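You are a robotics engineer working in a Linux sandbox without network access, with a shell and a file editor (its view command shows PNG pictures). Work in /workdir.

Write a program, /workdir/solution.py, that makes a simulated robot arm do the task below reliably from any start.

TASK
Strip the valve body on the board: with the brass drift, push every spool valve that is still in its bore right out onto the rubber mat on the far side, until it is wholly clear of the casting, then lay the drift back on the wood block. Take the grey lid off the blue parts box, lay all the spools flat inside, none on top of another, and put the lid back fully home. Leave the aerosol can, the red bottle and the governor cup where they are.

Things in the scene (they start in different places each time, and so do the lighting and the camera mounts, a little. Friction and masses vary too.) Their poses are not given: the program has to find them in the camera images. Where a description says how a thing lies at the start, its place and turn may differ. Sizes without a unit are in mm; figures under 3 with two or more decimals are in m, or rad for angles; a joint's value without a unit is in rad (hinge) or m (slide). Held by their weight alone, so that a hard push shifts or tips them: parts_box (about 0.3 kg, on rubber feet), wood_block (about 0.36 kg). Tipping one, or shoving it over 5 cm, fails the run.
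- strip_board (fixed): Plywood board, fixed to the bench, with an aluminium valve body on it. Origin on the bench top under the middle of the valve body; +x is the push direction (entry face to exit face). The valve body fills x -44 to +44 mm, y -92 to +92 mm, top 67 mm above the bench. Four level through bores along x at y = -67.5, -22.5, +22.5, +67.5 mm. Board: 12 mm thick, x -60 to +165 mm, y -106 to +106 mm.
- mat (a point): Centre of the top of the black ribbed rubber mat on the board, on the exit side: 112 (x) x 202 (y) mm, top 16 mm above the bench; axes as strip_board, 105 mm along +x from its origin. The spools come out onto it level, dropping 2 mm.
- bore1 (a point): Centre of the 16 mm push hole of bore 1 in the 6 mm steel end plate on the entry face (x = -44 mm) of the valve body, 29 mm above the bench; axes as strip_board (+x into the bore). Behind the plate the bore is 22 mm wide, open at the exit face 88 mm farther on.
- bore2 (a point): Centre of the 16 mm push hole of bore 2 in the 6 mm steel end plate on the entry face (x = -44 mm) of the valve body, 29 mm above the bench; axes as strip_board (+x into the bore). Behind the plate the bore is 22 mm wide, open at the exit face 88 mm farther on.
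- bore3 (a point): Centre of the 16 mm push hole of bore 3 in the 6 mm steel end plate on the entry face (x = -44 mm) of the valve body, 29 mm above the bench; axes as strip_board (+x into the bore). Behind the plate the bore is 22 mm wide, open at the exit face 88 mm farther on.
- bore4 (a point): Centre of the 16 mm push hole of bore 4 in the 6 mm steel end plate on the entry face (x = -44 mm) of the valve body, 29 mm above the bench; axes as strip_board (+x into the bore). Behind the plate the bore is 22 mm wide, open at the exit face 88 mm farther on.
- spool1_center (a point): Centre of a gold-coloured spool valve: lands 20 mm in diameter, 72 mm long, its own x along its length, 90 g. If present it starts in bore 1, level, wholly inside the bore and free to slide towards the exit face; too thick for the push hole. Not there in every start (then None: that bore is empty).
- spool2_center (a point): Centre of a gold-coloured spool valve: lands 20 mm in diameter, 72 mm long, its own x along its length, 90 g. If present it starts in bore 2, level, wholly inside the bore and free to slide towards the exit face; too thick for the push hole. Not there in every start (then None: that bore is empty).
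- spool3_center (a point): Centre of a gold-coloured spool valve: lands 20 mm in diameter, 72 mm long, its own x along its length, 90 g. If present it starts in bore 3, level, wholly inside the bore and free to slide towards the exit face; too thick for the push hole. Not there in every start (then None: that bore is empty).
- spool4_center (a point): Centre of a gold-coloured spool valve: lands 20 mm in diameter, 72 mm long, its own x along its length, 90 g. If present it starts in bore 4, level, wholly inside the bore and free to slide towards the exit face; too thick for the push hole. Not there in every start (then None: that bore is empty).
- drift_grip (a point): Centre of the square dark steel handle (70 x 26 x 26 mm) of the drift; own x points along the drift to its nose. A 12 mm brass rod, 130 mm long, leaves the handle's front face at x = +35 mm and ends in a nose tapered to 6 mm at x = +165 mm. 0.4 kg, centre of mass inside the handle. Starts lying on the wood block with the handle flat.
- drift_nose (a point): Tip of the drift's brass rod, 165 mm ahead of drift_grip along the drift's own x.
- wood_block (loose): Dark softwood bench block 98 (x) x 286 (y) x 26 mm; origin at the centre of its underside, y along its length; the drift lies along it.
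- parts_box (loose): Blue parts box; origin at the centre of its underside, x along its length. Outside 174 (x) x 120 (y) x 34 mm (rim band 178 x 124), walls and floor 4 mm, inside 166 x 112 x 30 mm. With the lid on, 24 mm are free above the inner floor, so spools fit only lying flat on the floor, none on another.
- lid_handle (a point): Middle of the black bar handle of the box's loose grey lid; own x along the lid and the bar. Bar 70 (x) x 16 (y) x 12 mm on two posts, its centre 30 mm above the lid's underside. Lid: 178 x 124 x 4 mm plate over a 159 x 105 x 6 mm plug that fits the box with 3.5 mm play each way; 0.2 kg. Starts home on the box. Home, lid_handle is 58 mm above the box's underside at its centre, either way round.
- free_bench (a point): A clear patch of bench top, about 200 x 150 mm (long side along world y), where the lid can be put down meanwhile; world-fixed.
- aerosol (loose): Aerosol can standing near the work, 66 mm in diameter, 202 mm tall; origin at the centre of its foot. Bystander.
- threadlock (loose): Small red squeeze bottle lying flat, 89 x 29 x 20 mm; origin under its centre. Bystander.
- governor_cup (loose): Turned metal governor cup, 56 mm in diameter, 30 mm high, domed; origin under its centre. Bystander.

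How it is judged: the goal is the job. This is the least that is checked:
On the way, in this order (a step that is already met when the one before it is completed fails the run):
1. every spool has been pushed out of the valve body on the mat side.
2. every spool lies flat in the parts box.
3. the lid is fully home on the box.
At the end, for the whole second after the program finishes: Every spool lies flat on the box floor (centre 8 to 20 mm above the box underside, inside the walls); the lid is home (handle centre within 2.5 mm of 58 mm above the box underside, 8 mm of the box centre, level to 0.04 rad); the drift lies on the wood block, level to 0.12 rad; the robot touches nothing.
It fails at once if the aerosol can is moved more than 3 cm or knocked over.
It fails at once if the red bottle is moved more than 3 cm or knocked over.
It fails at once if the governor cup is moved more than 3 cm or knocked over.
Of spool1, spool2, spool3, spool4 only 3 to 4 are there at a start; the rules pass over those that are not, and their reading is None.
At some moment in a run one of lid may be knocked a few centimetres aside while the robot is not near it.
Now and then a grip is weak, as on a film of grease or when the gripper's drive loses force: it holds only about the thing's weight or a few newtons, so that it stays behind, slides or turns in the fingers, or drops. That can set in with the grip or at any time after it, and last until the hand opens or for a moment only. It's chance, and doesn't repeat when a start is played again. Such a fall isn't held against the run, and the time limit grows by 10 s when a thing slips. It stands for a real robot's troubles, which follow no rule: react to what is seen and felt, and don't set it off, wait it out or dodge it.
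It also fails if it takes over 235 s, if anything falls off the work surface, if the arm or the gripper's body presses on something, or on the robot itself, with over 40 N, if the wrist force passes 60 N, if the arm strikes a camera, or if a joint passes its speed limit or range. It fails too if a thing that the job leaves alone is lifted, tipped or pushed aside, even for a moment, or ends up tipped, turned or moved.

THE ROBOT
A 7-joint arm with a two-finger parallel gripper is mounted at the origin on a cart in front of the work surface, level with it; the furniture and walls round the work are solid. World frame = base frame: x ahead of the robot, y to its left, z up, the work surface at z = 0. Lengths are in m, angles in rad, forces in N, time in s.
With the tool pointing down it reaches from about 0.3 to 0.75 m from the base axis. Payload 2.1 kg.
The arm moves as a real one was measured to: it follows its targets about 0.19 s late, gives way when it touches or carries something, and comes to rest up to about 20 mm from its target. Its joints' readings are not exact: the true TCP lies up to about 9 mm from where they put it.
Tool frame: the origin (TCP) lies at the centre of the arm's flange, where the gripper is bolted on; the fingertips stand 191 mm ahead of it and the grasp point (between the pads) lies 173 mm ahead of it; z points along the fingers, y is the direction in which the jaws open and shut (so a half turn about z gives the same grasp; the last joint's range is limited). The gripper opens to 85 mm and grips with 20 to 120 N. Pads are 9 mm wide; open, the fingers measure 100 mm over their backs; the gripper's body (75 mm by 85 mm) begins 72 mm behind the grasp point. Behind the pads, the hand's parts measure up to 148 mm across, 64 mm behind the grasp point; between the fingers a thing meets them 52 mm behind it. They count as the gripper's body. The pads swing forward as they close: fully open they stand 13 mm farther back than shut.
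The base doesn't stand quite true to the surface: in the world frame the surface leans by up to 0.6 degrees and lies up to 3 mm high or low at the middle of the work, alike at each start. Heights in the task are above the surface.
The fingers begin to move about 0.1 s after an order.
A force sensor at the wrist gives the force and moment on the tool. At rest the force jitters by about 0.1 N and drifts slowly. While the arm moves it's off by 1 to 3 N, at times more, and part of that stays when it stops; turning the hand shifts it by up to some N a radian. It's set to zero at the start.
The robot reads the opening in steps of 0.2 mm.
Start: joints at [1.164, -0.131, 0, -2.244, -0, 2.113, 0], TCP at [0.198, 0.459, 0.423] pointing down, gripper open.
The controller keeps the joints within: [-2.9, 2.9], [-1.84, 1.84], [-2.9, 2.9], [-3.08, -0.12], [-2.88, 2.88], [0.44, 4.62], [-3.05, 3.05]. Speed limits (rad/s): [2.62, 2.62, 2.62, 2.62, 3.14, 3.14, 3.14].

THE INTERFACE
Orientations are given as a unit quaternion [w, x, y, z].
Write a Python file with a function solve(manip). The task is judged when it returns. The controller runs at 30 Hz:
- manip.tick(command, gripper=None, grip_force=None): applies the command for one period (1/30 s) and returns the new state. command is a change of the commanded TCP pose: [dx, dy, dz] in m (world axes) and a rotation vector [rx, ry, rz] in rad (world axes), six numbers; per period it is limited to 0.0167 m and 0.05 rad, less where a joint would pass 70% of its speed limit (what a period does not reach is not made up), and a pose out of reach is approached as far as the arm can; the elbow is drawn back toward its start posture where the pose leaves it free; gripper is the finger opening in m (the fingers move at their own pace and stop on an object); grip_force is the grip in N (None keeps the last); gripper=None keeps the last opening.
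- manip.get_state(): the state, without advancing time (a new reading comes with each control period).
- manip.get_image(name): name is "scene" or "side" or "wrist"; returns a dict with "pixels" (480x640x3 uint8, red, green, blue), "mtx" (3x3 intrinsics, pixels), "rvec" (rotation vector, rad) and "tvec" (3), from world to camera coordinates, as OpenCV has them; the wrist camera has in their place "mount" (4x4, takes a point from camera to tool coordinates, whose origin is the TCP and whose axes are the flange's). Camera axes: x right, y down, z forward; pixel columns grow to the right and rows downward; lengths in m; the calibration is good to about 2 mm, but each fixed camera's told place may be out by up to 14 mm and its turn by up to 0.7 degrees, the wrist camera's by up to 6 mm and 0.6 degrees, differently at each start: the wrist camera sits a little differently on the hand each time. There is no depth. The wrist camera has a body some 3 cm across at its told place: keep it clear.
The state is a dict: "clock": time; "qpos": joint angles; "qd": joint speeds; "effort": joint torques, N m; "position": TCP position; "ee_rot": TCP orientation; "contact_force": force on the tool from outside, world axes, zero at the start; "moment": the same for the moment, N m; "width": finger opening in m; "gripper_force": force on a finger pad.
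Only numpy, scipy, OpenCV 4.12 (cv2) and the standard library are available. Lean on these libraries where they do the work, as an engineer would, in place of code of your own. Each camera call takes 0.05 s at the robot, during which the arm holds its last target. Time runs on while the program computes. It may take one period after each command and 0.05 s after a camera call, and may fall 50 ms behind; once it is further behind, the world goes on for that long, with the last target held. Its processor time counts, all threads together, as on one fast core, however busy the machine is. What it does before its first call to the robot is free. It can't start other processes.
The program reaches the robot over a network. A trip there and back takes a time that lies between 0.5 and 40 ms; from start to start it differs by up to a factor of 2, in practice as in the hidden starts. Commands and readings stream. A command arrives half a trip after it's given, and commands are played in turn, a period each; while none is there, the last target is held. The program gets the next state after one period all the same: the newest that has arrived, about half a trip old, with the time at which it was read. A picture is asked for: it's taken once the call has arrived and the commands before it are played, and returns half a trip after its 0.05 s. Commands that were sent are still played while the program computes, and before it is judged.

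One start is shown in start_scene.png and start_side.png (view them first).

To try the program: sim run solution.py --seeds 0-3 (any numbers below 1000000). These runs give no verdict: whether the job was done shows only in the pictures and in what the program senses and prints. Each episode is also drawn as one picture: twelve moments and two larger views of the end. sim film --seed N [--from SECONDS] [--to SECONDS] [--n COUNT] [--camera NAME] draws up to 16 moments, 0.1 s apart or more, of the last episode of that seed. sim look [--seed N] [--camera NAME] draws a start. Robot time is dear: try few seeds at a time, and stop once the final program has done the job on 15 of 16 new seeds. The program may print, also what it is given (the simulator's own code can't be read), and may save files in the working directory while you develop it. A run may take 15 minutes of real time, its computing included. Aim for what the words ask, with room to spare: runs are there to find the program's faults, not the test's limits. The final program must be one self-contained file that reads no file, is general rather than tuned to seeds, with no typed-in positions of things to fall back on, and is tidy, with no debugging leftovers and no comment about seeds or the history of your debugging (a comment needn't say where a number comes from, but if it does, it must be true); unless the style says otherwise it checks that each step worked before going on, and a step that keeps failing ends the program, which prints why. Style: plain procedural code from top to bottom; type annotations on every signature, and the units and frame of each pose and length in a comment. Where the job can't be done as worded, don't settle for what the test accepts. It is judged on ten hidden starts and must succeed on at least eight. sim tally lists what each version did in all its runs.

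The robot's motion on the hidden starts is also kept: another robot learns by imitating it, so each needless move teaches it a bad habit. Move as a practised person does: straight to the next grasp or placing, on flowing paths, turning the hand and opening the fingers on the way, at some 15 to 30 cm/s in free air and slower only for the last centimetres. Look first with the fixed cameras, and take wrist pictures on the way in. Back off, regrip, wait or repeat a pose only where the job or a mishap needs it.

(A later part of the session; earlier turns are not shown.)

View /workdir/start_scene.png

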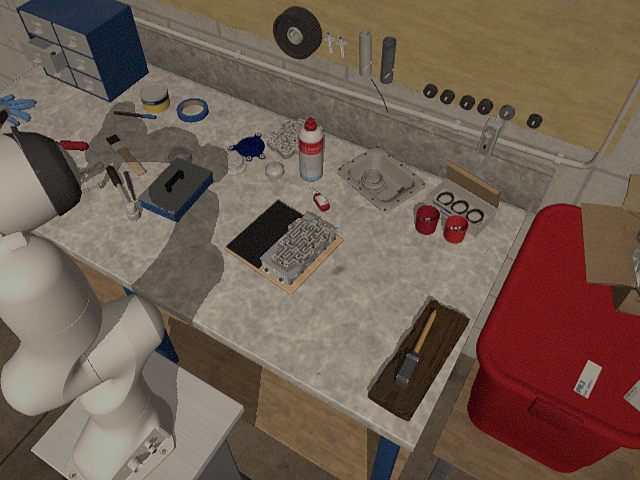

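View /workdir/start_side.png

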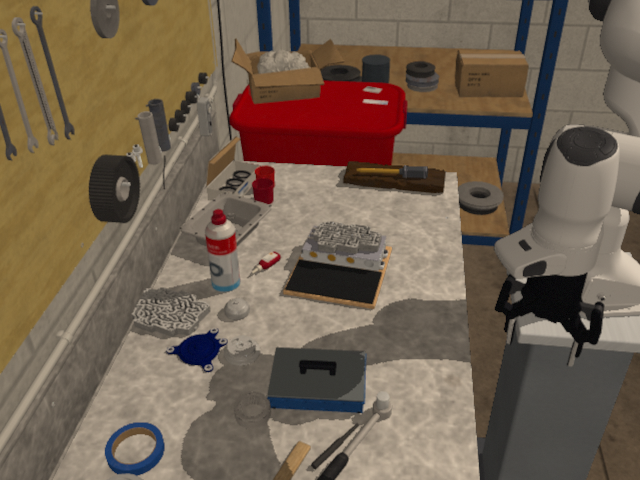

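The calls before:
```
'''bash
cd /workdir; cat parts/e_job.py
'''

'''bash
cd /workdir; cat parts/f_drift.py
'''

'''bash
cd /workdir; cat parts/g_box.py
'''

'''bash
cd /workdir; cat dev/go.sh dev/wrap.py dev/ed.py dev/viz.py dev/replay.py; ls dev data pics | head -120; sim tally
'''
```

```text


# ------------------------------------------------------------------------------ the scene
WORK_CENTRE = np.array([0.52, 0.0, 0.0])    # middle of the arm's reach on the bench, world, m
BORES = (-0.0675, -0.0225, 0.0225, 0.0675)  # y of the bores, board frame, m
ENTRY, EXIT, BORE_HEIGHT = -0.044, 0.044, 0.029     # faces' x and bores' z, board frame, m
NOSE = np.array([0.165, 0.0, 0.0])          # drift frame, m
PADS = make_pose(z=0.165)                   # the middle of the pads in the tool frame
PICTURE_NOISE = np.array([0.0004] * 3 + [0.0007] * 3)   # of one view's camera pose, m and rad
TRIES = 5


@dataclass
class Job:
    arm: Arm
    first_scene: View   # the scene camera's picture of the start
    board: Array        # poses in the world, as last seen
    block: Array
    drift: Array
    box: Array
    lid: Array          # of the middle of its handle bar
    bores: list         # y (board frame, m) of the bores that still hold a spool
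    spools: list        # poses (world) of the spools that lie on the mat
    spool_count: int
    certainty: Array    # information matrix of the calibration; see recalibrate
    board_as_seen: dict     # pose of the board in the world by each fixed camera's own account


def around(yaw: float, spread: float, spacing: float) -> Array:
    """Headings (rad) up to `spread` either side of `yaw`."""
    return yaw + np.arange(-spread, spread + spacing / 2, spacing)


def find_board(view: View, centre: Array, reach: Any, yaws: Array) -> Array:
    """Pose of the board (world) in a fixed camera's view, within `reach` of `centre` (world, m)."""
    board, _ = search(view, BOARD_PATCHES, centre, reach, yaws, 0.01)
    board, score = search(view, BOARD_PATCHES, board[:3, 3], 0.016, around(yaw_of(board), 0.12, 0.03), 0.004)
    if score < 0.5:
        raise StepFailed("a fixed camera does not see the board")
    return board


def filled_bores(side: View, board: Array) -> list[float]:
    """y (board frame, m) of the bores whose exit shows gold; `board` (world) as this view has it."""
    y, z = np.meshgrid(np.linspace(-0.009, 0.009, 9), np.linspace(-0.006, 0.014, 11))
    mouths = [np.dstack([np.full_like(y, EXIT), bore + y, BORE_HEIGHT + z]) for bore in BORES]
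    warmth = [np.percentile(shade(colours_at(side, project(side, apply(board, mouth))), "warmth"), 70)
              for mouth in mouths]
    note("bores", np.round(warmth, 2))
    return [bore for bore, value in zip(BORES, warmth) if value > min(warmth) or value > 0.2]


def survey(manip: Any) -> Job:
    """Find everything roughly with the fixed cameras, before the arm moves."""
    scene, side = fixed_view(manip.get_image("scene")), fixed_view(manip.get_image("side"))
    mount = calibrate_mount(manip.get_image("wrist"))
    board = find_board(scene, WORK_CENTRE, (0.16, 0.25), around(0, np.pi, 0.25))
    side_board = find_board(side, board[:3, 3], 0.08, around(yaw_of(board), 0, 1))
    block, block_score = search(scene, BLOCK_PATCHES, WORK_CENTRE, (0.16, 0.5), around(0, 1.5, 0.25), 0.012)
    block, _ = search(scene, BLOCK_PATCHES, block[:3, 3], 0.02, around(yaw_of(block), 0.16, 0.04), 0.005)
    drift, drift_score = search(scene, DRIFT_PATCHES, block[:3, 3] + [0, 0, 0.039], (0.13, 0.13),
                                around(0, np.pi, 0.1), 0.007)
    box, box_score = search(scene, BOX_PATCHES, WORK_CENTRE, (0.16, 0.5), around(0, 1.5, 0.2), 0.01)
    if block_score < 0.3 or drift_score < 0.6 or box_score < 0.6:
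        raise StepFailed("the scene camera does not see the wood block, the drift and the box")
    bores = filled_bores(side, side_board)
    doubt = np.r_[[0.009] * 6, 0.004, 0.004, 0.03, 0.03, 0.003, 0.006, 0.006, 0.1]
    return Job(start_arm(manip, mount), scene, board, block, drift, box, box @ make_pose(z=0.058),
               bores, [], len(bores), np.diag(doubt ** -2.0), {"scene": board, "side": side_board})


def recalibrate(job: Job, view: View, errors: Callable[[Array, Array], Array]) -> None:
    """Weigh a wrist view into the calibration: the offsets of joints 2 to 7 (rad), the camera's
    tilt about the pads (rad) and the board's pose.  `errors` gives the view's disagreement,
    in standard deviations, with poses (world) of the camera and of the board."""
    arm = job.arm
    root = np.linalg.cholesky(job.certainty).T

    def changed(change: Array) -> tuple[Array, Array, Array]:
        tilt = nudged(PADS, np.r_[0, 0, 0, change[6:8], 0]) @ invert(PADS)
        return arm.offsets + np.r_[0, change[:6]], tilt @ arm.mount, nudged(job.board, change[8:14])

    def misses(change: Array) -> Array:
        offsets, mount, board = changed(change)
        camera = nudged(joint_frames(view.joints + offsets)[-1] @ mount, change[14:] * PICTURE_NOISE)
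        return np.r_[errors(camera, board), root @ change[:14], change[14:]]

    result = least_squares(misses, np.zeros(20), method="lm", ftol=1e-2, xtol=1e-2)
    arm.offsets, arm.mount, job.board = changed(result.x)
    job.certainty = np.linalg.inv(np.linalg.inv(result.jac.T @ result.jac)[:14, :14])
    note("  cal", round(result.cost, 1), arm.offsets, pose_numbers(job.board))


def sight_board(job: Job, view: View, guess: Array) -> bool:
    """Calibrate on a wrist view of the board, which is near `guess` (world); whether it was
    found.  The board never moves, so its views from different places show the arm's errors."""
    seen, share = fit([view], guess, board_outline, [0.006, 0.006, 0.006, 0.01, 0.01, 0.04], (8, 4, 2), 0.005)
    note("sight", round(share, 2), pose_numbers(invert(job.board) @ seen) * 1e3)
    if share < 0.6:
        return False
    match = find_edges(view, seen, board_outline, 2, 0.005)
    left = edge_gaps(view, seen, match)
    noise = 0.15 * np.sqrt(len(left))    # pixels; neighbouring edge points err alike
    recalibrate(job, view, lambda camera, board:
                (edge_gaps(replace(view, camera=camera), board, match) - left) / noise)
    return True


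def sight_height(job: Job, view: View, pose: Array, height: float) -> Array:
    """Calibrate on a thing that a wrist view shows at `pose` (world) and that is known to rest
    `height` (m) above the bench; gives its pose (world) afterwards."""
    in_camera = invert(view.camera) @ pose
    recalibrate(job, view, lambda camera, board: ((invert(board) @ camera @ in_camera)[2, 3] - height) / 0.001)
    return resting(job, reposed(job.arm, view).camera @ in_camera, height)


def fixed_error(job: Job, name: str) -> Array:
    """What must be added to a position (world, m) given by a fixed camera."""
    mat = [0.105, 0, 0]
    return apply(job.board, mat) - apply(job.board_as_seen[name], mat)


def corrected(job: Job, view: View, name: str) -> View:
    """A fixed camera's view, shifted so that it puts the board where the arm finds it."""
    return replace(view, camera=make_pose(*fixed_error(job, name)) @ view.camera)


def look(job: Job, name: str) -> View:
    """A new, corrected view from a fixed camera."""
    return corrected(job, fixed_view(job.arm.manip.get_image(name)), name)


def resting(job: Job, pose: Array, height: float) -> Array:
    """The pose (world) laid parallel to the bench, `height` (m) above it."""
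    on_board = invert(job.board) @ pose
    return job.board @ make_pose(*on_board[:2, 3], height, yaw_of(on_board))


def pass_over_board(job: Job, onward: Array) -> None:
    """Swing over the mat towards the goal `onward`, calibrating on the way."""
    arm = job.arm
    via = np.r_[apply(job.board, [0.09, 0, 0.20]), 0, 0, 0]
    first, second = np.linalg.norm(via[:3] - arm.goal[:3]), np.linalg.norm(onward[:3] - via[:3])
    via[3] = arm.goal[3] + (onward[3] - arm.goal[3]) * first / (first + second)
    move(arm, via, FAST)
    views = [wrist_view(arm)]
    move(arm, via + (onward - via) * min(0.13 / second, 1), FAST)
    views.append(wrist_view(arm))
    for view in views:
        move(arm, arm.goal + (onward - arm.goal) * 0.3, FAST)
        view = reposed(arm, view)
        guess, _ = search(view, BOARD_PATCHES, job.board[:3, 3], 0.04,
                          around(yaw_of(job.board), 0.06, 0.03), 0.004)
        sight_board(job, view, resting(job, guess, 0))
    shift = make_pose(*fixed_error(job, "scene"))
    job.block, job.drift = resting(job, shift @ job.block, 0), resting(job, shift @ job.drift, 0.039)
    job.box, job.lid = resting(job, shift @ job.box, 0), resting(job, shift @ job.lid, 0.058)
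    job.first_scene = corrected(job, job.first_scene, "scene")


# ------------------------------------------------------------------------------ handling

def emptied(arm: Arm) -> Callable[[], bool]:
    """A stop condition: the fingers have shut because the thing is gone."""
    return lambda: arm.state["width"] < 0.006


def lower(arm: Arm, goal: Array, within: float) -> None:
    """Come down to `within` (m) of a goal, gently over the last stretch; stop early if the
    hand meets something or loses its load."""
    tare(arm)

    def stopped() -> bool:
        return felt(arm)[2] > arm.load + 7 or emptied(arm)()

    if not (move(arm, raised(goal, 0.02), BRISK, stopped) and move(arm, goal, GENTLE, stopped)
            and arrive(arm, within, stopped, 14)):
        note("stopped", felt(arm), hand_pose(arm)[2, 3] - goal[2])
        halt(arm)


def grasp(arm: Arm, goal: Array, width: float, grip: float, weight: float) -> bool:
    """Come down to a goal and close with `grip` (N) on a thing of some width (m) and weight
    (N); whether it is between the pads."""
    lower(arm, goal, 0.003)
    arm.grip = grip
    held = abs(fingers(arm, 0.0) - width) < 0.007
    note("grasp", arm.state["width"], (hand_pose(arm)[:3, 3] - goal[:3]) * 1e3)
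    arm.load = weight if held else 0.0
    return held


def release(arm: Arm, opening: float) -> None:
    """Open the fingers to `opening` (m)."""
    arm.load = 0.0
    fingers(arm, opening)


def set_down(arm: Arm, goal: Array, opening: float) -> bool:
    """Lower the load to a goal at which it just touches, and open to `opening` (m); False if
    it was lost on the way."""
    lower(arm, raised(goal, -0.001), 0.003)
    note("down", (hand_pose(arm)[:3, 3] - goal[:3]) * 1e3, felt(arm))
    if emptied(arm)():
        return False
    release(arm, opening)
    return True


def travel(arm: Arm, goal: Array, clear: float, until: Callable[[], bool] = never) -> bool:
    """Rise to at least the height `clear` (world, m), then head for a goal."""
    return ((arm.goal[2] >= clear or move(arm, raised(arm.goal, clear - arm.goal[2]), BRISK, until))
            and move(arm, goal, FAST, until))


def either_way(pose: Array, yaw: float) -> Array:
    """Goal for a hand pose (world) or for its half turn, whichever the last joint reaches
    nearer to `yaw` (rad)."""
    options = [pose, pose @ make_pose(yaw=np.pi)]
    goals = [(goal_for(option), yaw_of(option)) for option in options]
    return min(goals, key=lambda pair: abs(pair[0][3] - yaw) + 50 * abs(wrap(pair[0][3] - pair[1])))[0]


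def overview(arm: Arm, place: Array) -> View:
    """After a mishap: a wrist view from high above a place (world, m), with the hand open."""
    arm.load, arm.opening, arm.tip = 0.0, max(arm.opening, 0.04), np.zeros(3)
    move(arm, raised(arm.goal, max(0.13 - arm.goal[2], 0)), BRISK)
    arm.opening = 0.085
    reach = np.hypot(*place[:2])
    x, y = place[:2] * np.clip(reach, 0.33, 0.62) / reach
    move(arm, goal_for(make_pose(x, y, 0.27, arm.goal[3])), FAST)
    arrive(arm, 0.01)
    return wrist_view(arm)
```

```text


# ------------------------------------------------------------------------------ the drift
DRIFT_GRIP = make_pose(0.018, 0, 0.008)     # the hand in the drift's frame, over its balance point
DRIFT_LOOK = make_pose(0.040, 0, 0.150)     # the hand in the drift's frame, seeing all of it
ON_BLOCK, ON_BENCH = 0.039, 0.013           # heights of the lying drift's axis above the bench, m
DEPTHS = np.array([-0.012, 0.012, 0.040, 0.070, 0.085, 0.098])  # of the nose past the entry face, m


def measure_drift(views: Sequence[View], guess: Array, shift: float, tilt: float) -> tuple[Array, float]:
    """Pose of the drift (world) and share of its outline matched, from a guess that may be
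    out by `shift` (m) and by `tilt` (rad) in pitch."""
    doubt = [shift, shift, shift, 1e-4, tilt, 0.04]
    pose, _ = fit(views, guess, rod_outline, doubt, (9, 4), 0.005)
    return fit(views, pose, drift_outline, doubt, (2,), 0.005)


def in_bore(job: Job, drift: Array) -> bool:
    """Whether the nose of the drift at a pose (world) is inside the valve body."""
    x, y, z = apply(invert(job.board) @ drift, NOSE)
    return ENTRY < x < EXIT + 0.03 and abs(y) < 0.085 and z < 0.05


def lies_level(job: Job, drift: Array, height: float) -> bool:
    """Whether the drift at a pose (world) lies level at `height` (m) above the bench."""
    _, _, z, _, pitch, _ = pose_numbers(invert(job.board) @ drift)
    return abs(z - height) < 0.008 and abs(pitch) < 0.035


def lies_on_block(job: Job) -> bool:
    """Whether the drift, as last seen, lies on the wood block."""
    x, y, _ = apply(invert(job.block), job.drift[:3, 3])
    return abs(x) < 0.045 and abs(y) < 0.135 and lies_level(job, job.drift, ON_BLOCK)


def find_fallen_drift(job: Job) -> None:
    """After a mishap: look for the drift about job.drift, then in the bores, then everywhere."""
    view = overview(job.arm, apply(job.drift, [0.03, 0, 0]))
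    centre = resting(job, job.drift, 0.025)[:3, 3]
    found, score = search(view, DRIFT_PATCHES, centre, 0.16, around(0, np.pi, 0.08), 0.005)
    note("fallen", score, pose_numbers(found))
    if score > 0.8:
        guesses = [search(view, DRIFT_PATCHES, resting(job, found, height)[:3, 3], 0.025,
                          around(yaw_of(found), 0.08, 0.04), 0.003)[0]
                   for height in (ON_BENCH, 0.026, ON_BLOCK, 0.06, 0.08)]
        job.drift, share = max((measure_drift([view], guess, 0.008, 0.1) for guess in guesses),
                               key=lambda result: result[1])
        note("  fit", share, pose_numbers(job.drift))
        if share > 0.7:
            return
    stuck, stuck_score = search(view, STUCK_DRIFT_PATCHES, apply(job.board, [-0.15, 0, 0.022]), 0.09,
                                around(yaw_of(job.board), 0.06, 0.06), 0.003)
    note("stuck", stuck_score, pose_numbers(invert(job.board) @ stuck))
    if stuck_score > 1.1 and in_bore(job, stuck):
        job.drift = stuck @ make_pose(pitch=-0.07)
    elif score <= 0.8:
        job.drift, score = max((search(look(job, name), DRIFT_PATCHES, WORK_CENTRE + [0, 0, 0.02],
                                       (0.25, 0.48), around(0, np.pi, 0.1), 0.007)
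                                for name in ("scene", "side")), key=lambda result: result[1])
        if score < 0.6:
            raise StepFailed("the drift fell and no camera sees it")


def take_drift(job: Job, tilt: float) -> Optional[Array]:
    """Grasp the drift near job.drift, whose pitch is known to within `tilt` (rad); gives its
    pose in the hand frame, or None."""
    arm = job.arm
    above = goal_for(resting(job, job.drift, job.drift[2, 3]) @ DRIFT_LOOK)
    move(arm, above, FAST)
    arm.opening = 0.055
    move(arm, raised(above, -0.055), BRISK)
    high = wrist_view(arm)
    if not in_bore(job, job.drift):
        found, score = search(high, DRIFT_PATCHES, job.drift[:3, 3], 0.025,
                              around(yaw_of(job.drift), 0.12, 0.04), 0.003)
        if score < 0.6:
            return None
        job.drift = make_pose(*pose_numbers(found)[:4], *pose_numbers(job.drift)[4:])
    job.drift, share = measure_drift([high], job.drift, 0.005, tilt)
    note("drift high", share, pose_numbers(job.drift))
    move(arm, raised(goal_for(job.drift @ DRIFT_GRIP), 0.03), BRISK)
    low = wrist_view(arm)
    job.drift, share = measure_drift([low], job.drift, 0.003, tilt)
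    note("drift low", share, pose_numbers(invert(job.board) @ job.drift))
    for height in (ON_BENCH, ON_BLOCK):
        if share > 0.8 and lies_level(job, job.drift, height):
            job.drift = sight_height(job, low, job.drift, height)
    if not grasp(arm, goal_for(job.drift @ DRIFT_GRIP), 0.024, 110, 3.9):
        return None
    view = wrist_view(arm)
    hand = hand_in(arm, view)
    x, _, z, _, pitch, _ = pose_numbers(invert(hand) @ job.drift)
    drift, share = measure_drift([view], hand @ make_pose(x, 0, z, 0, pitch), 0.002, 0.001)
    note("held", share, pose_numbers(invert(hand) @ drift))
    return invert(hand) @ drift


def still_held(arm: Arm, view: View, held: Array) -> bool:
    """Whether a wrist view shows the drift's handle where it was gripped (`held`, hand frame)."""
    before = hand_in(arm, view) @ held
    now, share = fit([view], before, ring_outline, [0.003, 1e-4, 0.003, 1e-4, 0.03, 1e-4], (3, 2), 0.004)
    marks = [(-0.027, 0, 0.013), (0.027, 0, 0.013)]
    shifts = np.abs(project(view, apply(now, marks)) - project(view, apply(before, marks)))
    note("still", round(share, 2), np.round(shifts[:, 1], 1))
    return share > 0.55 and shifts.max() < 1.6


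def push_pitches(job: Job) -> Array:
    """Nose-down pitch (rad) of the drift at each of DEPTHS: enough to carry its handle over the
    wood block or the red bottle if they lie before the bores, and no more than the bore allows."""
    x, y = np.meshgrid(np.arange(0.02, 0.23, 0.004), np.arange(-0.095, 0.096, 0.004))
    lane = apply(job.board, np.dstack([ENTRY - x, y, np.full_like(x, 0.015)]))
    on_block = np.all(np.abs(apply(invert(job.block), lane)[..., :2]) < [0.057, 0.151], axis=-1)
    red = shade(colours_at(job.first_scene, project(job.first_scene, lane)), "red") > 0.5
    pitches = np.full(len(DEPTHS), 0.025)
    for cells, height in ((on_block, 0.026), (red, 0.020)):
        if cells.sum() > 3:
            gap = x[cells].min()
            needed = (height + 0.017 - BORE_HEIGHT) / np.maximum(gap, 0.130 - DEPTHS)
            passing = np.r_[True, 0.2 - DEPTHS[:-1] > gap]
            pitches = np.maximum(pitches, np.where(passing, needed, 0))
    pitches = np.maximum.accumulate(pitches[::-1])[::-1]
    return np.minimum(pitches, np.minimum(0.0062 / np.maximum(DEPTHS - 0.015, 0.001), 0.14))


def push_goal(job: Job, held: Array, hole: Array, depth: float, pitch: float) -> Array:
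    """Goal that puts the nose of the drift (`held`, hand frame) `depth` (m) into the hole at
    (y, z) (board frame, m), pitched nose down (rad)."""
    drift = make_pose(ENTRY + 0.003, *hole, 0, pitch) @ make_pose(depth - 0.003 - NOSE[0])
    return goal_for(job.board @ drift @ invert(held))


def stroke(job: Job, held: Array, hole: Array, pitches: Array) -> Optional[float]:
    """Push the drift (`held`, hand frame) into the hole at (y, z) (board frame, m) and draw it
    out again; gives the depth reached (m), or None if the drift slipped in the fingers."""
    arm, lost = job.arm, emptied(job.arm)
    goals = [push_goal(job, held, hole, *pair) for pair in zip(DEPTHS, pitches)]
    if not (move(arm, goals[0], BRISK, lost) and arrive(arm, 0.006, lost)
            and still_held(arm, wrist_view(arm), held)):
        return None
    tare(arm)

    def blocked() -> bool:
        return lost() or np.linalg.norm(felt(arm)) > 14 or arm.miss @ job.board[:3, 0] > 0.012

    speeds = (GENTLE, 0.10, 0.10, 0.08, 0.06)
    if not (all(move(arm, goal, speed, blocked) for goal, speed in zip(goals[1:], speeds))
            and arrive(arm, 0.003, blocked, 16)):
        halt(arm)
    reached = apply(invert(job.board) @ hand_pose(arm), arm.tip)[0] - ENTRY
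    note("push", hole, reached, felt(arm), arm.miss)
    gripped = still_held(arm, wrist_view(arm), held)
    way_out = [goal for goal, depth in zip(goals, DEPTHS) if depth < max(reached - 0.01, 0)][::-1]
    if not (all(move(arm, goal, BRISK, lost) for goal in way_out) and arrive(arm, 0.03, lost)):
        return None
    return reached if gripped else None


def push_spools(job: Job, held: Array) -> bool:
    """Carry the drift (`held`, hand frame) to the entry face and push the spools out; False
    if it slips in the fingers first."""
    arm, lost = job.arm, emptied(job.arm)
    job.bores.sort(reverse=apply(invert(job.board), arm.goal[:3])[1] > 0)
    overlook = goal_for(job.board @ make_pose(-0.208, job.bores[0], 0.15, 0, -0.28))
    if not (travel(arm, overlook, arm.goal[2] + 0.06, lost) and move(arm, raised(overlook, -0.055), 0.13, lost)):
        return False
    view = wrist_view(arm)
    if not still_held(arm, view, held):
        return False
    guess, _ = search(view, LEDGE_PATCHES, job.board[:3, 3], 0.016, around(yaw_of(job.board), 0.03, 0.03), 0.002)
    if not sight_board(job, view, resting(job, guess, 0)):
        raise StepFailed("the wrist camera does not see the entry side of the board")
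    arm.tip = apply(held, NOSE)
    pitches = push_pitches(job)
    note("pitches", pitches)
    # Where to aim (y, z; m from the hole's reckoned centre), the next one after each miss.
    aims = deque([(0, 0), (0, 0.004), (0, -0.004), (0.004, 0), (-0.004, 0), (0, 0.008), (0, -0.008)])
    while aims and job.bores:
        hole = np.add((job.bores[0], BORE_HEIGHT + 0.01 * pitches[-1]), aims[0])
        depth = stroke(job, held, hole, pitches)
        if depth is None:
            return False
        if depth > EXIT - ENTRY + 0.004:
            job.spools.append(job.board @ make_pose(ENTRY + depth + 0.038, job.bores.pop(0), 0.026))
        else:
            aims.popleft()
    if job.bores:
        raise StepFailed("the drift does not go through a bore")
    return True


def lay_drift(job: Job, held: Array, slipped: bool) -> bool:
    """Lay the drift (`held`, hand frame) along the wood block, nose towards the robot; whether
    it is seen to lie there.  One that has slipped and hangs nose down is carried higher
    and drawn backwards as it is lowered, which lays it flat."""
    arm, lost = job.arm, emptied(job.arm)
    arm.tip = np.zeros(3)
    hanging = False
    if slipped:
        view = wrist_view(arm)
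        hand = hand_in(arm, view)
        _, share = fit([view], hand @ held, rod_outline, [0.008, 0.002, 0.005, 1e-4, 0.03, 0.02], (14, 5, 2), 0.005)
        note("hanging?", share)
        hanging = share < 0.8
    along = -np.pi / 2 * np.sign(job.block[0, 1])
    rest = resting(job, job.block @ make_pose(yaw=along) @ make_pose(-0.03), ON_BLOCK)
    goal = goal_for(rest @ invert(held))
    back = (0.06 if slipped else 0.015) * job.board[:3, 0]
    route = [raised(arm.goal, 0.03) - np.r_[back, 0, 0, 0], raised(goal, 0.05)]
    if hanging:
        route[1:] = [raised(route[0], 0.14), raised(goal_for(rest @ make_pose(0.07) @ invert(held)), 0.16)]
    if not (all(move(arm, via, 0.22, lost) for via in route) and set_down(arm, goal, 0.055)):
        job.drift = hand_pose(arm) @ held
        return False
    move(arm, raised(arm.goal, 0.08), BRISK)
    job.drift, share = measure_drift([wrist_view(arm)], rest, 0.003, 0.02)
    note("laid", share, pose_numbers(invert(rest) @ job.drift))
    return share > 0.6 and lies_on_block(job)


def strip_valve_body(job: Job) -> None:
    """Push every spool out onto the mat and leave the drift on the wood block."""
    arm = job.arm
    for _ in range(2 * TRIES):
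        held = take_drift(job, 0.002 if lies_on_block(job) else 0.1)
        laid = False
        if held is not None:
            slipped = False
            if in_bore(job, job.drift):
                move(arm, arm.goal - np.r_[0.115 * job.board[:3, 0], 0, 0, 0] + [0, 0, 0.012, 0, 0, 0], 0.1, emptied(arm))
            elif job.bores and (lies_on_block(job) or lies_level(job, job.drift, ON_BENCH)):
                slipped = not push_spools(job, held)
            job.drift = hand_pose(arm) @ held
            laid = not emptied(arm)() and lay_drift(job, held, slipped)
        if not laid:
            print("the drift is not where it should be; looking for it")
            halt(arm)
            release(arm, 0.055)
            find_fallen_drift(job)
        if lies_on_block(job):
            if not job.bores:
                return
            job.drift = resting(job, job.drift, ON_BLOCK)
    raise StepFailed("the drift keeps slipping or cannot be grasped")
```

```text


# ------------------------------------------------------------------------------ the lid
LID_HOME, LID_ON_BENCH = 0.058, 0.030   # heights of the handle bar's middle, m
LID_GRIP = make_pose(z=0.004)           # the hand in the lid's frame


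def measure_lid(view: View, guess: Array) -> tuple[Array, float]:
    """Pose of the lid (world) near a guess, and the share of its outline matched."""
    return fit([view], guess, lid_outline, [0.005, 0.005, 0.006, 0.03, 0.03, 0.05], spacing=0.005)


def spot_lid(job: Job, view: View, reach: float, turn: float) -> bool:
    """Look for the lid within `reach` (m) and `turn` (rad) of job.lid, and note where it is."""
    found, score = search(view, LID_PATCHES, job.lid[:3, 3], reach, around(yaw_of(job.lid), turn, 0.1), 0.004)
    found, _ = search(view, LID_PATCHES[:1], found[:3, 3], 0.012, around(yaw_of(found), 0.12, 0.03), 0.0015)
    lid, share = measure_lid(view, resting(job, found, apply(invert(job.board), found[:3, 3])[2]))
    note("lid", round(score, 2), round(share, 2), pose_numbers(lid))
    if score > 0.7 and share > 0.6:
        job.lid = lid
    return score > 0.7 and share > 0.6


def find_fallen_lid(job: Job) -> None:
    """After a mishap: look for the lid from high above the place where it was last."""
    view = overview(job.arm, job.lid[:3, 3])
    mat = blanked(view, cuboid(job.board @ make_pose(0.105, 0, 0.016), (0.056, 0.101, 0)))
    last = job.lid
    for candidate, height in product((mat, view), (LID_ON_BENCH, 0.045, 0.064)):
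        job.lid = resting(job, last, height)
        if spot_lid(job, candidate, 0.16, np.pi / 2):
            return
    raise StepFailed("the lid is not to be seen")


def take_lid(job: Job) -> Array:
    """Grasp the lid by its bar; gives its pose in the hand frame."""
    arm = job.arm
    for _ in range(TRIES):
        goal = either_way(resting(job, job.lid, job.lid[2, 3]) @ LID_GRIP, arm.goal[3])
        travel(arm, raised(goal, 0.11), 0.09)
        arm.opening = 0.05
        move(arm, raised(goal, 0.05), BRISK)
        if spot_lid(job, wrist_view(arm), 0.05, 0.3):
            exact = either_way(job.lid @ LID_GRIP, arm.goal[3])
            if np.linalg.norm(exact[:2] - goal[:2]) > 0.012:
                move(arm, raised(exact, 0.04), BRISK)
            if grasp(arm, exact, 0.015, 70, 2.0):
                x, _, z, yaw, pitch, _ = pose_numbers(invert(hand_pose(arm)) @ job.lid)
                return make_pose(x, 0, z, np.pi * np.round(yaw / np.pi), pitch)
            release(arm, 0.05)
        print("the lid is not where it should be; looking for it")
        find_fallen_lid(job)
    raise StepFailed("the lid cannot be grasped")


def clutter(view: View, job: Job, half: Sequence[int], cell: float) -> Array:
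    """Plan of the bench about WORK_CENTRE (see plan_view): 1 where a view shows more than bare top."""
    colours = cv2.GaussianBlur(np.nan_to_num(plan_view(view, WORK_CENTRE, half, cell)), (3, 3), 0)
    light = colours.mean(axis=2).astype(np.float32)
    rough = cv2.morphologyEx(light, cv2.MORPH_GRADIENT, np.ones((3, 3)))
    return ((light < 0.5) | (rough > 0.17) | (np.abs(shade(colours, "warmth")) > 0.2)).astype(np.float32)


def parking_place(job: Job, scene: View) -> Array:
    """A pose (world) for the lid on bare bench near the box.  Only what shows both now and at
    the start is in the way, so the arm and its shadow do not count."""
    half, cell = (70, 110), 0.005
    taken = np.minimum(clutter(job.first_scene, job, half, cell), clutter(scene, job, half, cell))
    x, y = np.meshgrid(*(WORK_CENTRE[k] + np.arange(-half[k], half[k] + 1) * cell for k in (0, 1)))
    points = np.dstack([x, y, np.zeros_like(x)])
    for pose, size in ((job.board @ make_pose(0.0525), (0.115, 0.108)), (job.box, (0.092, 0.065)),
                       (job.block, (0.052, 0.145))):
        taken[np.all(np.abs(apply(invert(pose), points)[..., :2]) < size, axis=-1)] = 3
    reach = np.hypot(x, y)
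    # The far side of the bench is avoided: the things that must be left alone stand there.
    way = (np.hypot(x - job.box[0, 3], y - job.box[1, 3]) + 4 * np.maximum(x - WORK_CENTRE[0] + 0.05, 0)
           + 10 * ((reach < 0.315) | (reach > 0.68)))
    best_cost, best = np.inf, job.box
    for yaw in (0.0, np.pi / 2):
        cost = way + 0.03 * abs(wrap(yaw - yaw_of(job.board), np.pi))
        for margin, weight in ((0.005, 30), (0.025, 1.0)):
            size = np.round(np.add((0.089, 0.062), margin) / cell).astype(int) * 2 + 1
            cost = cost + weight * cv2.blur(taken, tuple(size[::-1] if yaw else size))
        at = np.unravel_index(np.argmin(cost), cost.shape)
        if cost[at] < best_cost:
            best_cost, best = cost[at], make_pose(x[at], y[at], 0, yaw)
    note("park", best_cost, pose_numbers(best))
    if best_cost > 2:
        raise StepFailed("there is no bare patch of bench for the lid")
    return resting(job, best, LID_ON_BENCH)


def open_box(job: Job) -> None:
    """Take the lid off and put it down on the bench."""
    arm = job.arm
    scene = look(job, "scene")
    place = None
    for _ in range(TRIES):
        held = take_lid(job)
        if place is None:
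            if np.linalg.norm(job.lid[:2, 3] - job.box[:2, 3]) < 0.02:
                job.box = resting(job, job.lid, 0)
            place = parking_place(job, scene)
        goal = either_way(place @ LID_GRIP, goal_for(job.board)[3])
        if (travel(arm, raised(goal, 0.07), max(arm.goal[2] + 0.035, 0.10), emptied(arm))
                and set_down(arm, goal, 0.04)):
            job.lid = resting(job, hand_pose(arm) @ held, LID_ON_BENCH)
            return
        print("the lid slipped; looking for it")
        job.lid = hand_pose(arm)
        halt(arm)
        find_fallen_lid(job)
        if np.linalg.norm(job.lid[:2, 3] - place[:2, 3]) < 0.015:
            return
    raise StepFailed("the lid keeps slipping")


def spot_box(job: Job, view: View) -> bool:
    """Note where a wrist view shows the open box."""
    box, share = fit([view], job.box, box_outline, [0.008, 0.008, 0.003, 0.005, 0.005, 0.06], (16, 6, 3), 0.005)
    note("box", round(share, 2), pose_numbers(box))
    if share > 0.55:
        job.box = sight_height(job, view, box, 0.0)
    return share > 0.55


def seat_lid(job: Job, held: Array, look_first: bool) -> Optional[bool]:
    """Carry the lid (`held`, hand frame) to the box and let it go there; whether it is then
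    home, or None if it was lost on the way."""
    arm, lost = job.arm, emptied(job.arm)
    goal = either_way(job.box @ make_pose(z=LID_HOME) @ LID_GRIP, np.arctan2(job.box[1, 3], job.box[0, 3]) - np.pi)
    clear = max(arm.goal[2] + 0.03, 0.095)
    if look_first:
        travel(arm, goal_for(make_pose(*goal) @ make_pose(-0.13, 0, 0.09)), clear, lost)
        arrive(arm, 0.01, lost)
        view = wrist_view(arm)
        spot_box(job, blanked(view, cuboid(hand_in(arm, view) @ held @ make_pose(z=-0.02), (0.092, 0.065, 0))))
    if not (travel(arm, raised(goal, 0.045), clear, lost) and move(arm, raised(goal, 0.022), 0.07, lost)):
        return None
    view = wrist_view(arm)
    hand = hand_in(arm, view)
    lid, share = fit([view], hand @ held, lid_outline, [0.004, 5e-4, 0.002, 0.002, 0.004, 0.002], spacing=0.005)
    note("lid in hand", round(share, 2), pose_numbers(held), pose_numbers(invert(hand) @ lid))
    if share > 0.5:
        held = invert(hand) @ lid
    home = job.box @ make_pose(z=LID_HOME, yaw=np.pi * np.round((yaw_of(lid) - yaw_of(job.box)) / np.pi))
    if not set_down(arm, goal_for(home @ invert(held), goal[3]), 0.06):
        return None
    felt_height = (invert(home) @ hand_pose(arm) @ held)[2, 3]
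    move(arm, raised(arm.goal, 0.08), BRISK)
    arrive(arm, 0.02)
    view = wrist_view(arm)
    job.lid, share = fit([view], home, lid_outline, [0.005, 0.005, 0.004, 0.002, 0.002, 0.04], (12, 5, 3), 0.005)
    x, y, z = apply(invert(home), job.lid[:3, 3])
    note("home", round(share, 2), np.array([x, y, z, felt_height]) * 1e3)
    # A lid that is off centre by more than its play rides on the rim, 3 to 6 mm high.
    aside = max(abs(x), abs(y))
    return share > 0.55 and max(aside, z) < 0.005 and (aside < 0.0025 or (z + felt_height) / 2 < 0.0025)


def close_box(job: Job) -> None:
    """Put the lid home on the box."""
    nudged_box = False
    for _ in range(TRIES):
        home = seat_lid(job, take_lid(job), nudged_box)
        if home:
            return
        nudged_box = True
        if home is None:
            print("the lid slipped; looking for it")
            job.lid = hand_pose(job.arm)
            halt(job.arm)
            find_fallen_lid(job)
        else:
            print("the lid is not home; placing it again")
    raise StepFailed("the lid does not go home")


# ------------------------------------------------------------------------------ the spools
SPOOL_GRIP = make_pose(z=0.0105)    # the hand in a spool's frame: fingertips 2.5 mm above its underside
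SPOOL_HALF = (0.039, 0.011, 0.011)  # a block that just holds a spool, m
ON_FLOOR = 0.014                    # height of a spool's axis in the box's frame, m


def measure_spool(view: View, guess: Array, level: bool) -> tuple[Array, float]:
    """Pose of a spool (world) near a guess, and the share of its outline matched; `level` if
    it is known to lie flat at the guessed height."""
    doubt = [0.004, 0.004, 0.0005, 1e-4, 0.002, 0.06] if level else [0.005, 0.005, 0.012, 1e-4, 0.1, 0.08]
    return fit([view], guess, spool_outline, doubt, (7, 4, 2), 0.003)


def spools_about(view: View, centre: Array, reach: Any, yaws: Array, most: int) -> list[Array]:
    """Rough poses (world) of at most `most` spools within `reach` (m) of `centre` (world, m)."""
    found: list[Array] = []
    while len(found) < most:
        pose, score = search(view, SPOOL_PATCHES, centre, reach, yaws, 0.003)
        if score < 0.3:
            break
        found.append(pose)
        view = blanked(view, cuboid(pose, (0.036, 0.009, 0.004)))
    return found


def axis_points(spool: Array) -> Array:
    """Points (m) along a spool's axis, in the frame that its pose is given in."""
    return apply(spool, np.outer(np.linspace(-0.036, 0.036, 13), [1, 0, 0]))


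def spools_in_box(job: Job, view: View, most: int) -> list[Array]:
    """Poses (box frame) of at most `most` spools that a wrist view shows in or on the box."""
    guesses = spools_about(view, apply(job.box, [0, 0, ON_FLOOR]), (0.09, 0.07), around(yaw_of(job.box), 1.5, 0.157), most)
    fits = [measure_spool(view, guess, False) for guess in guesses]
    note("in box", *[(np.round(pose_numbers(invert(job.box) @ pose)[:5], 3), round(share, 2)) for pose, share in fits])
    return [invert(job.box) @ pose for pose, share in fits if share > 0.35]


def lies_flat(spool: Array, others: Sequence[Array]) -> bool:
    """Whether a spool lies on the box's floor; all poses are in the box's frame."""
    points = axis_points(spool)
    beneath = [other for other in others if other[2, 3] < spool[2, 3]
               and cdist(points[:, :2], axis_points(other)[:, :2]).min() < 0.013]
    return (not beneath and spool[2, 3] < ON_FLOOR + 0.008
            and bool(np.all(np.abs(points[:, :2]) < [0.085, 0.058])))


def free_slot(inside: Sequence[Array], from_x: float) -> Array:
    """Where (box frame) to lay a spool so that it and the fingers clear the walls and the spools
    `inside` (box frame): across the box if possible, filling it from the end with sign `from_x`."""
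    slots = np.array(list(product(np.arange(-0.051, 0.0511, 0.002), np.arange(-0.028, 0.029, 0.007),
                                  np.arange(4) * np.pi / 4)))
    # The spool's and the fingers' footprint as discs: x, y (spool frame, m) and radius (m).
    discs = np.array([(x, 0, 0.010) for x in np.linspace(-0.028, 0.028, 5)] + [(0, y, 0.005) for y in (-0.014, 0.014)])
    cos, sin = np.cos(slots[:, 2:]), np.sin(slots[:, 2:])
    x = slots[:, :1] + cos * discs[:, 0] - sin * discs[:, 1]
    y = slots[:, 1:2] + sin * discs[:, 0] + cos * discs[:, 1]
    room = np.minimum(0.081 - np.abs(x), 0.054 - np.abs(y))
    for spool in inside:
        gaps = cdist(np.c_[x.ravel(), y.ravel()], axis_points(spool)[:, :2]).min(axis=1)
        room = np.minimum(room, gaps.reshape(x.shape) - 0.010)
    room = np.minimum((room - discs[:, 2]).min(axis=1), 0.0045)
    merit = 50 * room + from_x * slots[:, 0] - np.abs(slots[:, 1]) - 0.15 * np.abs(np.cos(slots[:, 2]))
    x, y, yaw = slots[np.argmax(merit)]
    return make_pose(x, y, ON_FLOOR, yaw)


def take_spool(job: Job, spool: Array, on_mat: bool) -> Optional[Array]:
    """Grasp the spool near a pose (world); gives its pose in the hand frame, or None.  Unless it
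    is `on_mat`, where it came out, its heading and height are rough."""
    arm = job.arm
    goal = either_way(spool @ SPOOL_GRIP, goal_for(job.board)[3])
    travel(arm, raised(goal, 0.10), 0.085)
    arm.opening = 0.038 if on_mat else 0.07
    move(arm, raised(goal, 0.045 if on_mat else 0.09), BRISK)
    if not on_mat:
        arrive(arm, 0.005)
    view = wrist_view(arm)
    if on_mat:
        sight_board(job, view, job.board)
        view, spool = reposed(arm, view), resting(job, spool, 0.026)
    found = spools_about(view, spool[:3, 3], 0.018 if on_mat else 0.035,
                         around(yaw_of(spool), 0.2 if on_mat else 1.5, 0.07), 1)
    if not found:
        return None
    spool, share = measure_spool(view, found[0], on_mat)
    note("spool", round(share, 2), pose_numbers(invert(job.board) @ spool))
    if share < 0.45:
        return None
    exact = either_way(make_pose(*pose_numbers(spool)[:4]) @ SPOOL_GRIP, goal[3])
    arm.opening = 0.036
    if not on_mat or np.linalg.norm(exact[:2] - goal[:2]) > 0.008:
        move(arm, raised(exact, 0.035), BRISK)
    if not grasp(arm, exact, 0.018, 50, 0.9):
        release(arm, 0.036)
        return None
    x, _, z = apply(invert(hand_pose(arm)), spool[:3, 3])
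    return make_pose(x, 0, z)


def stow_spool(job: Job, held: Array, inside: list[Array]) -> bool:
    """Lay the spool in the hand (`held`, hand frame) in the box beside those `inside` (box
    frame), which are brought up to date; False if it is lost on the way."""
    arm, lost = job.arm, emptied(job.arm)
    from_x = np.sign(job.box[0, 0])
    slot = free_slot(inside, from_x)
    across = goal_for(job.board)[3]
    goal = either_way(job.box @ slot @ SPOOL_GRIP, across)
    short = goal_for(make_pose(*goal) @ make_pose(-0.05, 0, 0.085), goal[3])
    if not (travel(arm, short, max(arm.goal[2] + 0.035, 0.075), lost) and move(arm, raised(goal, 0.045), BRISK, lost)):
        return False
    view = wrist_view(arm)
    view = blanked(view, cuboid(hand_in(arm, view) @ held, SPOOL_HALF))
    spot_box(job, view)
    seen = spools_in_box(job, reposed(arm, view), len(inside) + 1) if inside else []
    if len(seen) >= len(inside):
        inside[:] = seen
    slot = free_slot(inside, from_x)
    exact = either_way(job.box @ slot @ SPOOL_GRIP, goal[3])
    exact = goal_for(make_pose(*exact) @ invert(SPOOL_GRIP) @ invert(held), exact[3])
    if np.linalg.norm(exact[:2] - goal[:2]) > 0.008 or abs(exact[3] - goal[3]) > 0.2:
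        move(arm, raised(exact, 0.04), BRISK, lost)
    if not set_down(arm, exact, 0.028):
        return False
    inside.append(slot)
    return True


def inspect_box(job: Job) -> list[Array]:
    """Rise above the box and give the poses (box frame) of the spools that are in or on it."""
    arm = job.arm
    goal = either_way(job.box @ make_pose(z=0.125, yaw=np.pi / 2), goal_for(job.board)[3])
    travel(arm, goal_for(make_pose(*goal) @ make_pose(-0.04), goal[3]), 0.07)
    arrive(arm, 0.04)
    view = wrist_view(arm)
    if not spot_box(job, view):
        raise StepFailed("the wrist camera does not see the open box")
    return spools_in_box(job, reposed(arm, view), job.spool_count)


def find_stray(job: Job, ruled_out: list[Array]) -> Array:
    """After a mishap: the rough pose (world) of a spool that lies outside the box, away from
    the poses `ruled_out` (world).  The fixed cameras are asked first, then the wrist camera."""
    known = [cuboid(job.box @ make_pose(z=0.02), (0.08, 0.053, 0.012)),
             cuboid(job.block @ make_pose(z=0.022), (0.05, 0.145, 0.022)),
             cuboid(job.board @ make_pose(-0.052, 0, 0.01), (0.009, 0.108, 0.002))]
    known += [cuboid(pose, SPOOL_HALF) for pose in ruled_out]
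    between = (job.box[:3, 3] + job.board[:3, 3]) / 2
    places = [between, between - [0.17, 0, 0], between + [0.15, 0, 0], apply(job.board, [-0.1, 0, 0])]
    for source in ["side", "scene", *places]:
        view = look(job, source) if isinstance(source, str) else overview(job.arm, source)
        for corners in known:
            view = blanked(view, corners)
        pose, score = search(view, SPOOL_PATCHES, WORK_CENTRE + [-0.01, 0, 0.016], (0.26, 0.47),
                             around(0, 1.5, 0.2), 0.004)
        note("stray", source, score, pose_numbers(pose))
        if score > 0.4:
            return pose
    raise StepFailed("a spool fell and no camera sees it")


def fill_box(job: Job) -> None:
    """Lay every spool flat in the box."""
    arm = job.arm
    inside: list[Array] = []
    ruled_out: list[Array] = []
    job.spools.sort(key=lambda spool: -spool[0, 3])
    for _ in range(job.spool_count + 2 * TRIES):
        on_mat = bool(job.spools)
        if on_mat:
            spool = job.spools.pop(0)
        else:
            inside = inspect_box(job)
            askew = [pose for pose in inside if not lies_flat(pose, inside)]
            if len(inside) == job.spool_count and not askew:
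                return
            print("a spool is not lying in the box; fetching it")
            if askew:
                highest = max(askew, key=lambda pose: pose[2, 3])
                inside = [pose for pose in inside if pose is not highest]
                spool = job.box @ highest
            else:
                spool = find_stray(job, ruled_out)
        held = take_spool(job, spool, on_mat)
        if held is None:
            if not on_mat:
                ruled_out.append(spool)
        elif stow_spool(job, held, inside):
            ruled_out.clear()
        else:
            print("a spool slipped")
            halt(arm)
            release(arm, 0.028)
    raise StepFailed("the spools do not all end up flat in the box")


# ------------------------------------------------------------------------------ the task

def solve(manip: Any) -> None:
    """Do the whole job; if a step keeps failing, stop and say why."""
    try:
        job = survey(manip)
        pass_over_board(job, goal_for(job.drift @ DRIFT_LOOK))
        strip_valve_body(job)
        open_box(job)
        fill_box(job)
        close_box(job)
        print(f"done: {job.spool_count} spools boxed, lid home, drift on its block")
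    except StepFailed as failure:
        print(f"stopped: {failure}")
```

```text
cd /workdir; cat parts/*.py $2 dev/wrap.py > dev/run.py; sim run dev/run.py --seeds $1

import pickle as _pk, hashlib as _h, traceback as _tb, sys as _sys
_solve=solve
LOG={'ticks':[],'ims':[],'notes':[]}
def note(*a): LOG['notes'].append(a);print(round(LOG['ticks'][-1][0]['clock'],1) if LOG['ticks'] else 0,*a)
class _M:
    def __init__(s,m): s.m=m
    def get_state(s): return s.m.get_state()
    def tick(s,c,g=None,f=None):
        arm=_sys._getframe(1).f_locals.get('arm')
        if 'HOOK' in globals(): g,f=HOOK(arm,g,f)
        st=s.m.tick(c,g,f)
        LOG['ticks'].append((st,arm.expected.copy(),arm.miss.copy(),arm.trim.copy(),arm.tare.copy(),arm.goal.copy(),arm.offsets.copy()));LOG['mount']=arm.mount;LOG['offsets']=arm.offsets
        return st
    def get_image(s,n):
        b=s.m.get_state();im=s.m.get_image(n);LOG['ims'].append((n,im,b,s.m.get_state()));return im
def solve(manip):
    np.set_printoptions(precision=4,suppress=True,linewidth=170)
    try: _solve(_M(manip))
    except Exception: print(_tb.format_exc())
    h=_h.md5(np.array([i for i in LOG['ims'] if i[0]=='scene'][0][1]['tvec']).tobytes()).hexdigest()[:6]
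    _pk.dump(LOG,open(f'data/run_{h}.pkl','wb'));print('log',h)
def ed(f,*pairs):
    f='/workdir/parts/'+f;s=open(f).read()
    for a,b in zip(pairs[::2],pairs[1::2]):
        if isinstance(a,tuple):
            i=s.index(a[0]);j=s.index(a[1],i) if a[1] else len(s);s=s[:i]+b+s[j:]
        else:
            assert s.count(a)==1,(s.count(a),a);s=s.replace(a,b)
    open(f,'w').write(s)
import sys,pickle,glob,os,time,cv2,numpy as np
src=''.join(open(f).read() for f in sorted(glob.glob('/workdir/parts/*.py')))
exec(compile(src,'sol','exec'))
np.set_printoptions(precision=4,suppress=True,linewidth=170)
def starts():
    return [pickle.load(open(f,'rb')) for f in sorted(glob.glob('/workdir/data/start*.pkl'),key=os.path.getmtime)]
def draw(view,items,S=2,gamma=.8):
    im=cv2.resize((255*np.clip(np.nan_to_num(view.colours[...,::-1],nan=.05)*.85,0,1)**gamma).astype(np.uint8),None,fx=S,fy=S,interpolation=cv2.INTER_CUBIC)
    for pose,m in items:
        if callable(m): segs=[(a,b) for _,a,b,_ in m(apply(invert(pose),view.camera[:3,3]))]
        else:
            segs=[]
            for n,w,x0,x1,y0,y1,z in m:
                if w>0:
                    c=[(x0,y0,z),(x1,y0,z),(x1,y1,z),(x0,y1,z)];segs+=[(c[i],c[i-1]) for i in range(4)]
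        for a,b in segs:
            p=np.clip(np.round(((project(view,apply(pose,[a,b]))+.5)*S-.5)*16),-1e6,1e6).astype(int)
            cv2.line(im,tuple(p[0]),tuple(p[1]),(0,255,0) if callable(m) else (255,0,255),1,16,4)
    return im
def sheet(ims,n,path='/workdir/pics/m.png'):
    ims=list(ims)
    while len(ims)%n: ims.append(np.zeros_like(ims[0]))
    cv2.imwrite(path,np.vstack([np.hstack(ims[i:i+n]) for i in range(0,len(ims),n)]))
sys.path.insert(0,'/workdir/dev')
from plot import plot
def load(h): return pickle.load(open(f'/workdir/data/run_{h}.pkl','rb'))
def wviews(L,sh=.05):
    out=[]
    for n,im,b,a in L['ims']:
        if n!='wrist':continue
        class M:
            get_image=lambda s,n:im
            get_state=lambda s:a
        class A: state=b;manip=M();mount=L['mount'];offsets=L.get('offsets',np.zeros(7))
        v=wrist_view(A);v.t=b['clock'];v.hand=hand_in(A,v);v.b=b;v.a=a;out.append(v)
    return out
def curves(L,t0=0,t1=1e9,path='/workdir/pics/m2.png'):
    T=[k for k in L['ticks'] if t0<=k[0]['clock']<=t1];t=np.array([k[0]['clock'] for k in T])
    H=[joint_frames(k[0]['qpos']+k[6])[-1]@FLANGE for k in T];p=np.array([h[:3,3] for h in H])
    sp=np.r_[0,np.linalg.norm(np.diff(p,axis=0),axis=1)/np.maximum(np.diff(t),.01)]
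    plot(t,[('z,speed,w',np.c_[p[:,2],sp,[k[0]['width'] for k in T]]),('miss',[np.clip(k[2]*1e3,-8,8) for k in T]),('rmiss',[np.clip(turn_between(h,make_pose(*k[1])),-.03,.03) for h,k in zip(H,T)]),('trim',[k[3] for k in T]),('F',[k[0]['contact_force']-k[4] for k in T]),('grip',[k[0]['gripper_force'] for k in T])],path,H=200)
def note(*a):pass
def rawviews(L):
    im=[i for i in L['ims'] if i[0]=='wrist'][0][1];L2=dict(L,mount=calibrate_mount(im),offsets=np.zeros(7));return wviews(L2),L2['mount']
def dots(im,v,p,o,S,reach=3):
    pts,pix,n,_=m=find_edges(v,p,o,reach,.002);g=edge_gaps(v,p,m)
    for q,e in zip(pix,g):cv2.circle(im,tuple(np.round((q+.5)*S-.5).astype(int)),1,(0,0,255) if abs(e)>.6 else (255,255,0),-1)
    return im
exec(open('/workdir/dev/viz.py').read())
def note(*a):print('   ',*a)
def mkjob(L):
    class M:
        def get_image(s,n):return [i for i in L['ims'] if i[0]==n][0][1]
        def get_state(s):return L['ims'][2][3]
    return survey(M())
if __name__=='__main__':
  for h in sys.argv[1:]:
    print('==',h);L=load(h);V,_=rawviews(L);job=mkjob(L)
    for i,u in enumerate(V):
        v=reposed(job.arm,u);e=apply(invert(job.board),v.camera[:3,3]);pitch=pose_numbers(u.hand)[4]
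        if i in(1,2): g,_=search(v,BOARD_PATCHES,job.board[:3,3],.04,around(yaw_of(job.board),.06,.03),.004);g=resting(job,g,0)
        elif pitch<-.15 and u.t-V[i-1].t>.3: g,_=search(v, LEDGE_PATCHES, job.board[:3, 3], 0.016, around(yaw_of(job.board), 0.03, 0.03), 0.002);g=resting(job,g,0)
        elif .1<e[0]<.23 and abs(e[1])<.1 and .03<u.b['width']<.04:g=job.board
        else:continue
        print(round(u.t,1),e);sight_board(job,v,g)
data:
ex0.pkl
id1.pkl
plant.pkl
plant2.pkl
run_1915e0.pkl
run_6fe5d1.pkl
run_7b06c1.pkl
start_022c96.pkl
start_092a4d.pkl
start_092a4d.png
start_1915e0.pkl
start_1915e0.png
start_6fe5d1.pkl
start_7b06c1.pkl
start_bebca3.pkl
start_de199a.pkl
start_f6c592.pkl

dev:
d_arm.bak
ed.py
explore.py
go.sh
grab.py
ident.py
idfit.py
plant.py
plot.py
rect.py
replay.py
run.py
s1.py
s2.py
t1.py
t10.py
t11.py
t12.py
t2.py
t3.py
t4.py
t5.py
t6.py
t7.py
t8.py
t9.py
viz.py
wrap.py

pics:
film_10_1.png
film_11_1.png
film_12_1.png
film_13_1.png
film_14_3.png
film_15_7.png
film_9_0.png
look_1.png
look_10.png
look_11.png
look_12.png
look_13.png
look_14.png
look_15.png
look_16.png
look_17.png
look_18.png
look_19.png
look_2.png
look_20.png
look_21.png
look_22.png
look_23.png
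look_24.png
look_25.png
look_26.png
look_27.png
look_28.png
look_29.png
look_3.png
look_30.png
look_31.png
look_32.png
look_33.png
look_34.png
look_35.png
look_36.png
look_37.png
look_38.png
look_39.png
look_4.png
look_40.png
look_41.png
look_42.png
look_43.png
look_44.png
look_45.png
look_46.png
look_47.png
look_48.png
look_49.png
look_5.png
look_50.png
look_51.png
look_52.png
look_53.png
look_54.png
look_55.png
look_6.png
look_7.png
look_8.png
look_9.png
m.png
m2.png
version 1, dev/grab.py: 8 runs, on seeds 0-7; peak wrist force 0 N, highest fall 0 mm, largest shift of a thing to be left alone 0 mm
version 2, dev/explore.py: 1 runs, on seeds 0; peak wrist force 1 N, highest fall 0 mm, largest shift of a thing to be left alone 0 mm
version 3, dev/run.py: 1 runs, on seeds 1; peak wrist force 16 N, highest fall 0 mm, largest shift of a thing to be left alone 0 mm
version 4, dev/ident.py: 1 runs, on seeds 1; peak wrist force 17 N, highest fall 0 mm, largest shift of a thing to be left alone 0 mm
version 5, dev/run.py: 1 runs, on seeds 1; peak wrist force 29 N, highest fall 0 mm, largest shift of a thing to be left alone 0 mm
version 6, dev/run.py: 1 runs, on seeds 1; peak wrist force 18 N, highest fall 0 mm, largest shift of a thing to be left alone 0 mm
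version 7, dev/run.py: 2 runs, on seeds 3,7; peak wrist force 17 N, highest fall 0 mm, largest shift of a thing to be left alone 0 mm
The program as it stands hasn't run.
```

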